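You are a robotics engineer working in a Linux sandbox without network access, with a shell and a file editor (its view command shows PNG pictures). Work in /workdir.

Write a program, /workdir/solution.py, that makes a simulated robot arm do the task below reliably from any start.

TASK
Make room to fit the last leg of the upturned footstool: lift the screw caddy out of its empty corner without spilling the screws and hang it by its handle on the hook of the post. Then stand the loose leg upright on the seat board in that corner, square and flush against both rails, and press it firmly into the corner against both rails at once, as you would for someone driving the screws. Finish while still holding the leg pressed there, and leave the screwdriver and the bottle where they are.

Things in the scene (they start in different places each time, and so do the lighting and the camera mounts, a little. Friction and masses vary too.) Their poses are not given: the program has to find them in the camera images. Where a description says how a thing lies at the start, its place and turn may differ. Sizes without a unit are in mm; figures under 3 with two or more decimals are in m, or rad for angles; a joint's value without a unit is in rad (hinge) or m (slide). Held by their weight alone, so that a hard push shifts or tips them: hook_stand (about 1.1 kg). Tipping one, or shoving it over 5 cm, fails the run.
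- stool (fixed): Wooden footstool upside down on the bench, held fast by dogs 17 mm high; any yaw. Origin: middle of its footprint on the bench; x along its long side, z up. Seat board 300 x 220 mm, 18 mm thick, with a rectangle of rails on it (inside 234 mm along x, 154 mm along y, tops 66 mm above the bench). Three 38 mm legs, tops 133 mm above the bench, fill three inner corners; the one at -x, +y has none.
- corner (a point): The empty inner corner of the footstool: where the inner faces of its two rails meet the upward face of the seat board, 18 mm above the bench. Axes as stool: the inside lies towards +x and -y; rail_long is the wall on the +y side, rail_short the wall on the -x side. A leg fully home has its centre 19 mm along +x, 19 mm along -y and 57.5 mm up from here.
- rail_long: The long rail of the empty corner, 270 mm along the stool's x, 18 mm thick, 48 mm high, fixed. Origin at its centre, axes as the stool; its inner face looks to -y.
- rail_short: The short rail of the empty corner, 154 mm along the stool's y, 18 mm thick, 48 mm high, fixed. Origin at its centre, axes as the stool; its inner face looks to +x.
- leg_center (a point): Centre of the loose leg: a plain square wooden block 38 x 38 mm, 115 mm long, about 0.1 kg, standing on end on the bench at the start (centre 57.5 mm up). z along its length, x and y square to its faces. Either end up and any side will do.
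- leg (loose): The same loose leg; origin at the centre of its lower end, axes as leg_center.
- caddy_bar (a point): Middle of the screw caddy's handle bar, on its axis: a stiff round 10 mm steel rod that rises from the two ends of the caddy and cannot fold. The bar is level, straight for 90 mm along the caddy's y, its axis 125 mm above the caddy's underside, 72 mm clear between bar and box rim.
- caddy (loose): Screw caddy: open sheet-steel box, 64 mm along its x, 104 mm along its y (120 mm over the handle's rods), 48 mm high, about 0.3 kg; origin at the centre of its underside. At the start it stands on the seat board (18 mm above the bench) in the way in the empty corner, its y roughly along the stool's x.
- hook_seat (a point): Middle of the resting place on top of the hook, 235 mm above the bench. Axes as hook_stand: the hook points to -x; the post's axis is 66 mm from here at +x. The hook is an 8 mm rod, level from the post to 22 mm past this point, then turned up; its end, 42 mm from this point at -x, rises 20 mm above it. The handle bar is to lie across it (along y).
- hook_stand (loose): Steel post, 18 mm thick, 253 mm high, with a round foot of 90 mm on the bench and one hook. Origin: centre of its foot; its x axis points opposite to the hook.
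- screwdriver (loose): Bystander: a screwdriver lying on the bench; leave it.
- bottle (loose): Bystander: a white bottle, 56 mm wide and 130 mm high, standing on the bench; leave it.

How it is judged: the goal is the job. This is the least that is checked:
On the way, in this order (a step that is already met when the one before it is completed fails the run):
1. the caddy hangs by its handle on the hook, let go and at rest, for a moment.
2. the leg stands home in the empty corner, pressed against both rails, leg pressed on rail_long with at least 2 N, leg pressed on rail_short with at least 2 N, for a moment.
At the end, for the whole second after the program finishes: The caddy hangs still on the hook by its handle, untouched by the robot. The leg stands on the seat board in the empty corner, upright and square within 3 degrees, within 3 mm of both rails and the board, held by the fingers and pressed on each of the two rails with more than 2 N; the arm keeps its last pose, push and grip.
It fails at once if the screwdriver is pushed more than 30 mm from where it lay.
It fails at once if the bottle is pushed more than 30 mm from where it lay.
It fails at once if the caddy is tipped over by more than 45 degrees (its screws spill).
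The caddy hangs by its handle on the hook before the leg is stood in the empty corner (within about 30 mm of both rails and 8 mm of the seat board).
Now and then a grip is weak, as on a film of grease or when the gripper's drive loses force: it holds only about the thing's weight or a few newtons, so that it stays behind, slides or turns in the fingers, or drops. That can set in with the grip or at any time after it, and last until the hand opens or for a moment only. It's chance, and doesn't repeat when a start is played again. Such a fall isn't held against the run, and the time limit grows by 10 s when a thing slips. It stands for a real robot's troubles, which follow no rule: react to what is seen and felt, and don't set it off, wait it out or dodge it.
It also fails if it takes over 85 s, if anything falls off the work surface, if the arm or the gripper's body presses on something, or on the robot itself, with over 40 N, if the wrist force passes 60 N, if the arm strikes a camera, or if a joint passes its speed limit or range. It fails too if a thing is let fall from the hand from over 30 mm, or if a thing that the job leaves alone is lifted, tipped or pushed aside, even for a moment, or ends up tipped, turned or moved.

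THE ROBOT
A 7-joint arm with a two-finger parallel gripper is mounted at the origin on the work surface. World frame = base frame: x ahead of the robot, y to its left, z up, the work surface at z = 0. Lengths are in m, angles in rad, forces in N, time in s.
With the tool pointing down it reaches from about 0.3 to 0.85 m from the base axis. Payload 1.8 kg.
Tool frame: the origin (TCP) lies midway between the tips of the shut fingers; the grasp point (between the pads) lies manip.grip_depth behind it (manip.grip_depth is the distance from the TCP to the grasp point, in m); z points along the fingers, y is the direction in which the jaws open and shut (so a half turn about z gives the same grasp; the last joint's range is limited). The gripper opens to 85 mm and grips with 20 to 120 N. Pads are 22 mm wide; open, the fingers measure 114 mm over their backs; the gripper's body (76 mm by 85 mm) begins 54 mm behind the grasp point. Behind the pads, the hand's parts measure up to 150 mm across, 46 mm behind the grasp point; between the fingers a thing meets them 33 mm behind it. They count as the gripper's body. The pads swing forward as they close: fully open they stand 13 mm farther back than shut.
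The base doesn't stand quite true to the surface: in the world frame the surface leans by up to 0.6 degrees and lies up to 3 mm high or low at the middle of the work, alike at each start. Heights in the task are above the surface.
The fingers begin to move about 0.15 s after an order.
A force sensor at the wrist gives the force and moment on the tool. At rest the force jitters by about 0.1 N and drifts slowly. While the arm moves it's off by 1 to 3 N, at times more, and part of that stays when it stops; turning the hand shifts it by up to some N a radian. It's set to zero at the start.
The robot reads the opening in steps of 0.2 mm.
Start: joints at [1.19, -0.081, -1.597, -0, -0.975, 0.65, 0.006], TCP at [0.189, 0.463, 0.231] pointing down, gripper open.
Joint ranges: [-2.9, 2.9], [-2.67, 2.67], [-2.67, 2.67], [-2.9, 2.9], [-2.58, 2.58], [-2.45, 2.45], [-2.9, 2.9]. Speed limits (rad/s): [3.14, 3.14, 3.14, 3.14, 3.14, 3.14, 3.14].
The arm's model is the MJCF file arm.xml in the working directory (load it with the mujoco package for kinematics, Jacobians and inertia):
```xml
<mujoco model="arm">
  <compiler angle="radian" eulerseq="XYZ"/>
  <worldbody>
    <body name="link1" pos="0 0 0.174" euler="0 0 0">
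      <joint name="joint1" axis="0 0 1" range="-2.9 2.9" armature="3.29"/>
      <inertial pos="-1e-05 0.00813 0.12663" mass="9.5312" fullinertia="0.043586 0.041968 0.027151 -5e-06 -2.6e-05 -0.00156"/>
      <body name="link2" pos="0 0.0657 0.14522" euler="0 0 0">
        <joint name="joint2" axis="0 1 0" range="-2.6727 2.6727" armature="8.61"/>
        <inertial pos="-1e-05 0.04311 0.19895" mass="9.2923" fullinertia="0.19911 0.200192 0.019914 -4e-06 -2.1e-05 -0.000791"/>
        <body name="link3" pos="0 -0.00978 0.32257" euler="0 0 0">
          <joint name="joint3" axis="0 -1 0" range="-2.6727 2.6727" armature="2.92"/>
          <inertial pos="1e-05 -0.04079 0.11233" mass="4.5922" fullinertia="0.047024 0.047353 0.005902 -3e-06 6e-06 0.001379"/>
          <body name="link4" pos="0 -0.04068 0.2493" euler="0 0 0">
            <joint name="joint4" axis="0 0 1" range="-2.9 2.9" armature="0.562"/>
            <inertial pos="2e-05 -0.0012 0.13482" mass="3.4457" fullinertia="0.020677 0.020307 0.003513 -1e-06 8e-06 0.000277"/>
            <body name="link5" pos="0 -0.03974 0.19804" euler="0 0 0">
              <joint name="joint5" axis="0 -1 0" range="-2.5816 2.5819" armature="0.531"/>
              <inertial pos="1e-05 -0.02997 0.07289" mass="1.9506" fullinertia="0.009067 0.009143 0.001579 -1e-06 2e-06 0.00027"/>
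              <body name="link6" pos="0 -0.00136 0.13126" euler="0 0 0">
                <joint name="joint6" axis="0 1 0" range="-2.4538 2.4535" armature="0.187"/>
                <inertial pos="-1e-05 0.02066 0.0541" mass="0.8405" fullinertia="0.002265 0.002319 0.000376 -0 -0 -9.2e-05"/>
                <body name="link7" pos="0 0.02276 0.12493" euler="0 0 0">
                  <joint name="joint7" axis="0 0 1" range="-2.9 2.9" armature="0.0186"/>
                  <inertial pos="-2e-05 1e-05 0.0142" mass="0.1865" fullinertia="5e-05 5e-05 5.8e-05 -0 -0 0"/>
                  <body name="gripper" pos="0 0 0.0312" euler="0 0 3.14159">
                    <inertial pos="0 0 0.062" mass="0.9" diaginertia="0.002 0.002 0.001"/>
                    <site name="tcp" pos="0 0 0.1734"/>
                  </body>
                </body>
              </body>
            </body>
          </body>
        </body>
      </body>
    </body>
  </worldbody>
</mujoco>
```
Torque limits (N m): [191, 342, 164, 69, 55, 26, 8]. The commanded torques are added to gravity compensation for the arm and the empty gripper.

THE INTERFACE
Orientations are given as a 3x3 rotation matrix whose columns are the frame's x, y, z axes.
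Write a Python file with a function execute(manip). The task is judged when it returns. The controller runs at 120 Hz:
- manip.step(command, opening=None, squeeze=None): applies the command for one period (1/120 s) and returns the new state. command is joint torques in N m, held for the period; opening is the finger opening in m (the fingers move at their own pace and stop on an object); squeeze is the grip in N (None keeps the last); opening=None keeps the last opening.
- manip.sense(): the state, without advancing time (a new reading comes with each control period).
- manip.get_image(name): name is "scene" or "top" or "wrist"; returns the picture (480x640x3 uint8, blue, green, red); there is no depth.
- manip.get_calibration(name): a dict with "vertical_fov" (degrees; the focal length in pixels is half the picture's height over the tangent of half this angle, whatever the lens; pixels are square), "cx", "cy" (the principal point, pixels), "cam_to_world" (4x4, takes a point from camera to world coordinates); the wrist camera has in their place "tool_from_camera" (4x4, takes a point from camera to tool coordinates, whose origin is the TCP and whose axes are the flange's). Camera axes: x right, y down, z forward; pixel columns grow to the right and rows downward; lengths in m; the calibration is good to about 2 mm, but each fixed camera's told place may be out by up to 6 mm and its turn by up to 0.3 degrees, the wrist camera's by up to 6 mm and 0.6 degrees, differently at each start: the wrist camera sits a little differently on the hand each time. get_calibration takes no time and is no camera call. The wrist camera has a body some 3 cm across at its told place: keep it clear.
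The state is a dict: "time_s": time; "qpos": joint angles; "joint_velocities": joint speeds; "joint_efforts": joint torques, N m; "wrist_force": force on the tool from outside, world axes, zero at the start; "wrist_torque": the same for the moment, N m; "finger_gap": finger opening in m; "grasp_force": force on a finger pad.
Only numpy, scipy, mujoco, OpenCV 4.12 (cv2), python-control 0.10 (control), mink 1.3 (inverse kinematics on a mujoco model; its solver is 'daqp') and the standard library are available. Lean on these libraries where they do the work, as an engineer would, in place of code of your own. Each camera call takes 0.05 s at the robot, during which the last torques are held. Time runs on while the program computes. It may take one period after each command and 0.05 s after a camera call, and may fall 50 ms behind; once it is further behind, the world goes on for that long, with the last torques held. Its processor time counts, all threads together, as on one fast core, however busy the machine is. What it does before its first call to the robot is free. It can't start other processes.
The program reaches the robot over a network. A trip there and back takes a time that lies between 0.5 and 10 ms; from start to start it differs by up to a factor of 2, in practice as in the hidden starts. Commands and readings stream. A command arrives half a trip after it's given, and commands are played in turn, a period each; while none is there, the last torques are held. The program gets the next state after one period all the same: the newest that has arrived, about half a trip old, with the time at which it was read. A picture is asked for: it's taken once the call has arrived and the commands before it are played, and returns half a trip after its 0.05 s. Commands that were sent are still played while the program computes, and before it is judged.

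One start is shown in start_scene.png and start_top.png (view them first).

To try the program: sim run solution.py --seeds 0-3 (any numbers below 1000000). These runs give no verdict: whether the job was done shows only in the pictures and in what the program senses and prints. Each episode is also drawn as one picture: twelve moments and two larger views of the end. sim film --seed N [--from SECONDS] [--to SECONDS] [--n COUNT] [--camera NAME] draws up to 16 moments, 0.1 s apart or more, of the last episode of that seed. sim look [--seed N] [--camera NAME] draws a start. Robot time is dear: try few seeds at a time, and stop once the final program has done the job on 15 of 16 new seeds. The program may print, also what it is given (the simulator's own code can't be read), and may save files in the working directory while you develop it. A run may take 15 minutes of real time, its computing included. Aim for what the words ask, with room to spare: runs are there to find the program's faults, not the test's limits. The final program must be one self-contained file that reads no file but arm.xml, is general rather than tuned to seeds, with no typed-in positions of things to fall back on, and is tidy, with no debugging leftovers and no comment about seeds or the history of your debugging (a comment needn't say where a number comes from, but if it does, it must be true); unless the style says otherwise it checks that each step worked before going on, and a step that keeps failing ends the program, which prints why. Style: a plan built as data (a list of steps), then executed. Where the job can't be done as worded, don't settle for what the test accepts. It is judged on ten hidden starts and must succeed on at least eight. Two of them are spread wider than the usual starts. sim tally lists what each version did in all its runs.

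```bash
cd /workdir; ls -la; cat arm.xml | head -5; sim --help; nproc; python -V
```

View /workdir/start_scene.png

View /workdir/start_top.png

```text
total 956
drwxr-xr-x  3 agent agent   4096 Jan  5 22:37 .
drwxr-xr-x 23 root  root    4096 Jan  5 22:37 ..
-rw-r--r--  1 agent agent   2429 Jan  1  1970 arm.xml
drwxr-xr-x  2 agent agent   4096 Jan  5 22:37 pics
-rw-r--r--  1 agent agent 507039 Jan  1  1970 start_scene.png
-rw-r--r--  1 agent agent 453596 Jan  1  1970 start_top.png
<mujoco model="arm">
  <compiler angle="radian" eulerseq="XYZ"/>
  <worldbody>
    <body name="link1" pos="0 0 0.174" euler="0 0 0">
      <joint name="joint1" axis="0 0 1" range="-2.9 2.9" armature="3.29"/>
usage: sim [-h] {run,look,film,tally} ...

positional arguments:
  {run,look,film,tally}

options:
  -h, --help            show this help message and exit
4
Python 3.13.15
```

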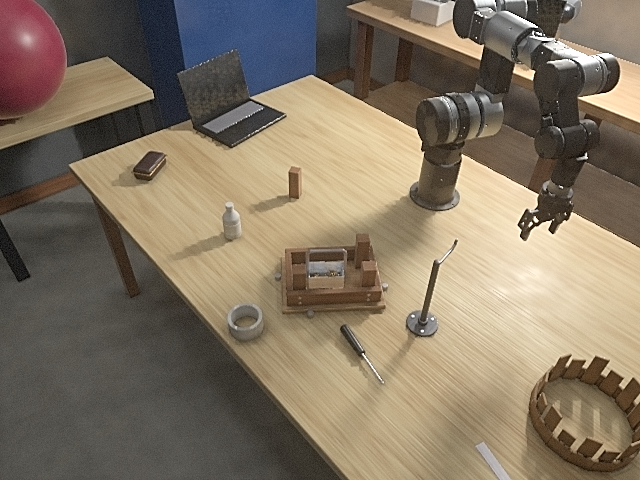

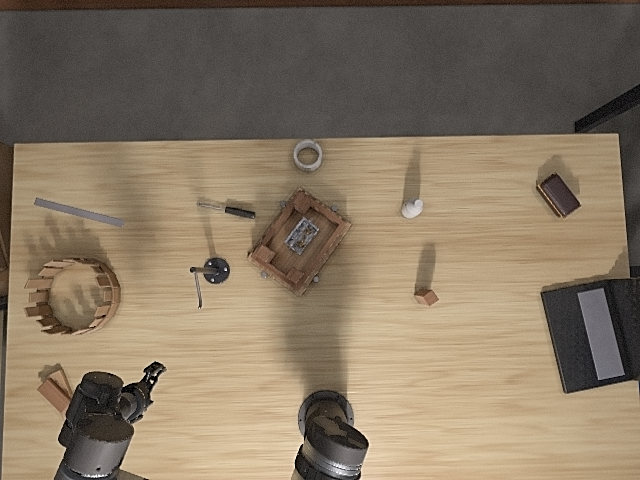

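```bash
cd /workdir; ls -la . pics; for c in run look film tally; do sim $c --help; done; sim tally
```

```text
.:
total 956
drwxr-xr-x  3 agent agent   4096 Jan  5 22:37 .
drwxr-xr-x 23 root  root    4096 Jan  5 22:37 ..
-rw-r--r--  1 agent agent   2429 Jan  1  1970 arm.xml
drwxr-xr-x  2 agent agent   4096 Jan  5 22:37 pics
-rw-r--r--  1 agent agent 507039 Jan  1  1970 start_scene.png
-rw-r--r--  1 agent agent 453596 Jan  1  1970 start_top.png

pics:
total 8
drwxr-xr-x 2 agent agent 4096 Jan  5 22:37 .
drwxr-xr-x 3 agent agent 4096 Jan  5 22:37 ..
usage: sim run [-h] [--seeds SEEDS] [--film] program

positional arguments:
  program

options:
  -h, --help     show this help message and exit
  --seeds SEEDS
  --film
usage: sim look [-h] [--seed SEED] [--camera CAMERA]

options:
  -h, --help       show this help message and exit
  --seed SEED
  --camera CAMERA
usage: sim film [-h] [--seed SEED] [--from START] [--to STOP] [--n N]
                [--camera CAMERA]

options:
  -h, --help       show this help message and exit
  --seed SEED
  --from START
  --to STOP
  --n N
  --camera CAMERA
usage: sim tally [-h] [program]

positional arguments:
  program

options:
  -h, --help  show this help message and exit
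no runs yet
```

```bash
cd /workdir; for s in 1 2 3 4 5 6; do sim look --seed $s --camera top; done; sim look --seed 1 --camera wrist;  sim look --seed 1; ls pics
```

```text
picture: /workdir/pics/look_1.png
picture: /workdir/pics/look_2.png
picture: /workdir/pics/look_3.png
picture: /workdir/pics/look_4.png
picture: /workdir/pics/look_5.png
picture: /workdir/pics/look_6.png
picture: /workdir/pics/look_7.png
picture: /workdir/pics/look_8.png
look_1.png
look_2.png
look_3.png
look_4.png
look_5.png
look_6.png
look_7.png
look_8.png
```

```bash
cd /workdir; python -c "
import cv2,numpy as np
I=[cv2.imread(f'pics/look_{i}.png') for i in range(1,9)]
print([i.shape for i in I])
I=[cv2.resize(i,(640,480)) for i in I]
cv2.imwrite('m.png',np.vstack([np.hstack(I[i:i+2]) for i in range(0,8,2)]))"
```

View /workdir/m.png

```text
[(480, 640, 3), (480, 640, 3), (480, 640, 3), (480, 640, 3), (480, 640, 3), (480, 640, 3), (480, 640, 3), (480, 640, 3)]
```

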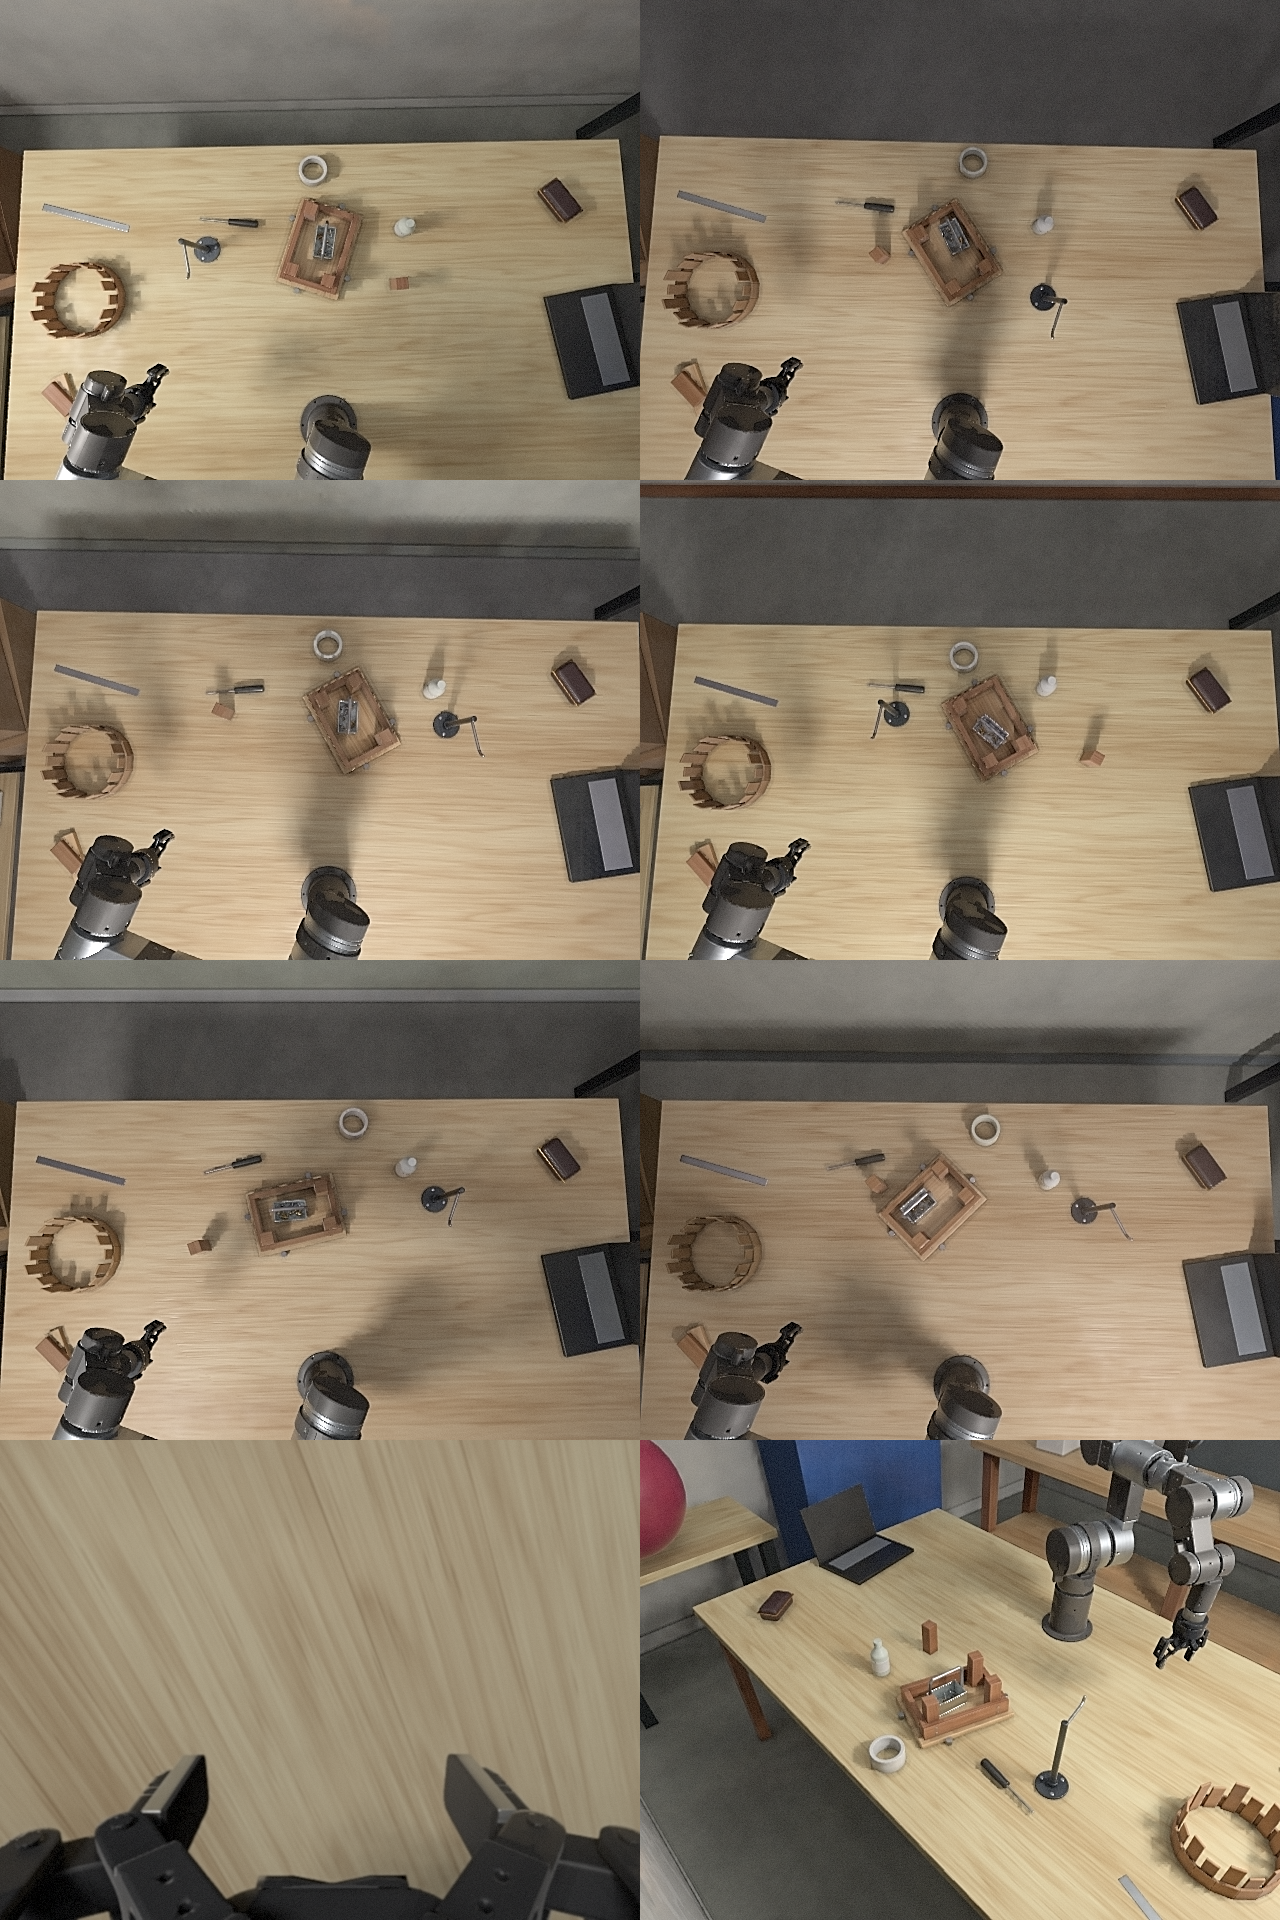

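```bash
cd /workdir; mkdir -p data; cat > probe.py <<'E'
import pickle,time,numpy as np
def execute(manip):
    np.set_printoptions(precision=4,suppress=True)
    c={n:manip.get_calibration(n) for n in('scene','top','wrist')}
    s=manip.sense()
    print(c,s,manip.grip_depth,[a for a in dir(manip) if a[0]!='_'])
    im={n:manip.get_image(n) for n in c}
    pickle.dump((c,im,s),open('data/p_%d.pkl'%time.time_ns(),'wb'))
E
time sim run probe.py --seeds 0; ls data pics
```

```text
seed 0: ran (1.47 s)
  peaks (forces smoothed over 0.04 s; joint_speed as a share of its limit): {'wrist_N': 1.57, 'joint_speed': 0.03}
  printed:
    {'scene': {'vertical_fov': 50.28884986634026, 'cx': 321.3466248583621, 'cy': 231.80091515492907, 'cam_to_world': array([[-0.7375,  0.4551, -0.4989,  1.3055],
           [ 0.6751,  0.5156, -0.5276,  0.8159],
           [ 0.0171, -0.7259, -0.6876,  1.1807],
           [ 0.    ,  0.    ,  0.    ,  1.    ]])}, 'top': {'vertical_fov': 63.85560878439284, 'cx': 321.375496680942, 'cy': 245.2681460205807, 'cam_to_world': array([[-0.0074, -0.9961,  0.0878,  0.471 ],
           [-1.    ,  0.0079,  0.006 , -0.0037],
           [-0.0067, -0.0877, -0.9961,  1.2892],
           [ 0.    ,  0.    ,  0.    ,  1.    ]])}, 'wrist': {'vertical_fov': 62.387885033241396, 'cx': 318.7304420060084, 'cy': 243.50073021040342, 'tool_from_camera': array([[ 0.0008, -0.9624, -0.2718,  0.0694],
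           [ 1.    ,  0.0006,  0.0007, -0.0061],
           [-0.0005, -0.2718,  0.9624, -0.1437],
           [ 0.    ,  0.    ,  0.    ,  1.    ]])}} {'time_s': 0.0, 'qpos': array([ 1.1902, -0.0755, -1.6102,  0.0015, -0.9773,  0.6504,  0.0062]), 'joint_velocities': array([-0.0008, -0.0003, -0.0006, -0.    ,  0.0004,  0.0012,  0.0001]), 'joint_efforts': array([ -0.1829, -32.7805,  37.9522,  -1.77  ,   2.0261,   0.0884,
             0.0195]), 'wrist_force': array([0., 0., 0.]), 'wrist_torque': array([-0.0019, -0.0012, -0.0028]), 'grasp_force': 0.0, 'finger_gap': 0.08543999999999999} 0.0187 ['IKError', 'get_calibration', 'get_image', 'grip_depth', 'sense', 'step']
1 run
data:
p_1799215253620289790.pkl

pics:
look_1.png
look_2.png
look_3.png
look_4.png
look_5.png
look_6.png
look_7.png
look_8.png

real	0m2.466s
user	0m0.028s
sys	0m0.017s
```

```bash
cd /workdir; rm data/*; cat > probe.py <<'E'
import pickle,time,numpy as np
def execute(manip):
    c={n:manip.get_calibration(n) for n in('scene','top','wrist')}
    s=manip.sense()
    im={n:manip.get_image(n) for n in c}
    pickle.dump((c,im,s),open('data/last.pkl','wb'))
E
for s in 0 1 2 3 4 5 6 7 8 9 10 11; do sim run probe.py --seeds $s | head -1; mv data/last.pkl data/p$s.pkl; done
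python - <<'E'
import pickle,cv2,numpy as np,mujoco
np.set_printoptions(precision=4,suppress=True)
rows=[]
for s in range(12):
    c,im,st=pickle.load(open(f'data/p{s}.pkl','rb'))
    print(s,st['qpos'],c['wrist']['tool_from_camera'][:3,3],c['wrist']['vertical_fov'],c['top']['cam_to_world'][:3,3],c['top']['vertical_fov'])
    rows.append(np.hstack([im['top'][130:370,150:510],im['scene'][150:390,180:500]]))
cv2.imwrite('m.png',cv2.resize(np.vstack([np.hstack(rows[i:i+2]) for i in range(0,12,2)]),None,fx=1.4,fy=1.4,interpolation=cv2.INTER_CUBIC))
m=mujoco.MjModel.from_xml_path('arm.xml');d=mujoco.MjData(m);d.qpos[:]=st['qpos'];mujoco.mj_forward(m,d);print(d.site_xpos,d.site_xmat.reshape(3,3),mujoco.__version__)
E
```

View /workdir/m.png

```text
seed 0: ran (1.47 s)
seed 1: ran (1.48 s)
seed 2: ran (1.47 s)
seed 3: ran (1.47 s)
seed 4: ran (1.48 s)
seed 5: ran (1.48 s)
seed 6: ran (1.47 s)
seed 7: ran (1.48 s)
seed 8: ran (1.47 s)
seed 9: ran (1.47 s)
seed 10: ran (1.48 s)
seed 11: ran (1.48 s)
0 [ 1.1902 -0.0755 -1.6102  0.0015 -0.9773  0.6504  0.0062] [ 0.0694 -0.0061 -0.1437] 62.387885033241396 [ 0.471  -0.0037  1.2892] 63.85560878439284
1 [ 1.1902 -0.0755 -1.6102  0.0015 -0.9773  0.6504  0.0062] [ 0.0694 -0.0061 -0.1437] 62.387885033241396 [0.4535 0.0067 1.3105] 63.85560878439284
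2 [ 1.1902 -0.0755 -1.6102  0.0015 -0.9773  0.6504  0.0062] [ 0.0694 -0.0061 -0.1437] 62.387885033241396 [0.465  0.0236 1.3159] 63.85560878439284
3 [ 1.1902 -0.0755 -1.6102  0.0015 -0.9773  0.6504  0.0062] [ 0.0694 -0.0061 -0.1437] 62.387885033241396 [0.478  0.0068 1.3166] 63.85560878439284
4 [ 1.1902 -0.0755 -1.6102  0.0015 -0.9773  0.6504  0.0062] [ 0.0694 -0.0061 -0.1437] 62.387885033241396 [ 0.4546 -0.0064  1.3137] 63.85560878439284
5 [ 1.1902 -0.0755 -1.6102  0.0014 -0.9773  0.6504  0.0062] [ 0.0694 -0.0061 -0.1437] 62.387885033241396 [0.4635 0.0186 1.3016] 63.85560878439284
6 [ 1.1902 -0.0755 -1.6102  0.0015 -0.9773  0.6504  0.0062] [ 0.0694 -0.0061 -0.1437] 62.387885033241396 [ 0.4906 -0.0074  1.3037] 63.85560878439284
7 [ 1.1902 -0.0755 -1.6102  0.0014 -0.9773  0.6504  0.0062] [ 0.0693 -0.0061 -0.1437] 62.387885033241396 [ 0.4503 -0.0026  1.2944] 63.85560878439284
8 [ 1.1902 -0.0755 -1.6102  0.0015 -0.9773  0.6504  0.0062] [ 0.0694 -0.0061 -0.1437] 62.387885033241396 [0.4855 0.0152 1.3063] 63.85560878439284
9 [ 1.1902 -0.0755 -1.6102  0.0015 -0.9773  0.6504  0.0062] [ 0.0694 -0.0061 -0.1437] 62.387885033241396 [0.4639 0.006  1.3151] 63.85560878439284
10 [ 1.1902 -0.0755 -1.6102  0.0015 -0.9773  0.6504  0.0062] [ 0.0694 -0.0061 -0.1437] 62.387885033241396 [ 0.4904 -0.0031  1.3205] 63.85560878439284
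11 [ 1.1902 -0.0755 -1.6102  0.0014 -0.9773  0.6504  0.0062] [ 0.0694 -0.0061 -0.1437] 62.387885033241396 [ 0.4605 -0.0015  1.3209] 63.85560878439284
[[0.1855 0.4569 0.2214]] [[ 0.377   0.9262 -0.0091]
 [ 0.926  -0.3771 -0.0188]
 [-0.0209 -0.0013 -0.9998]] 3.10.0
```

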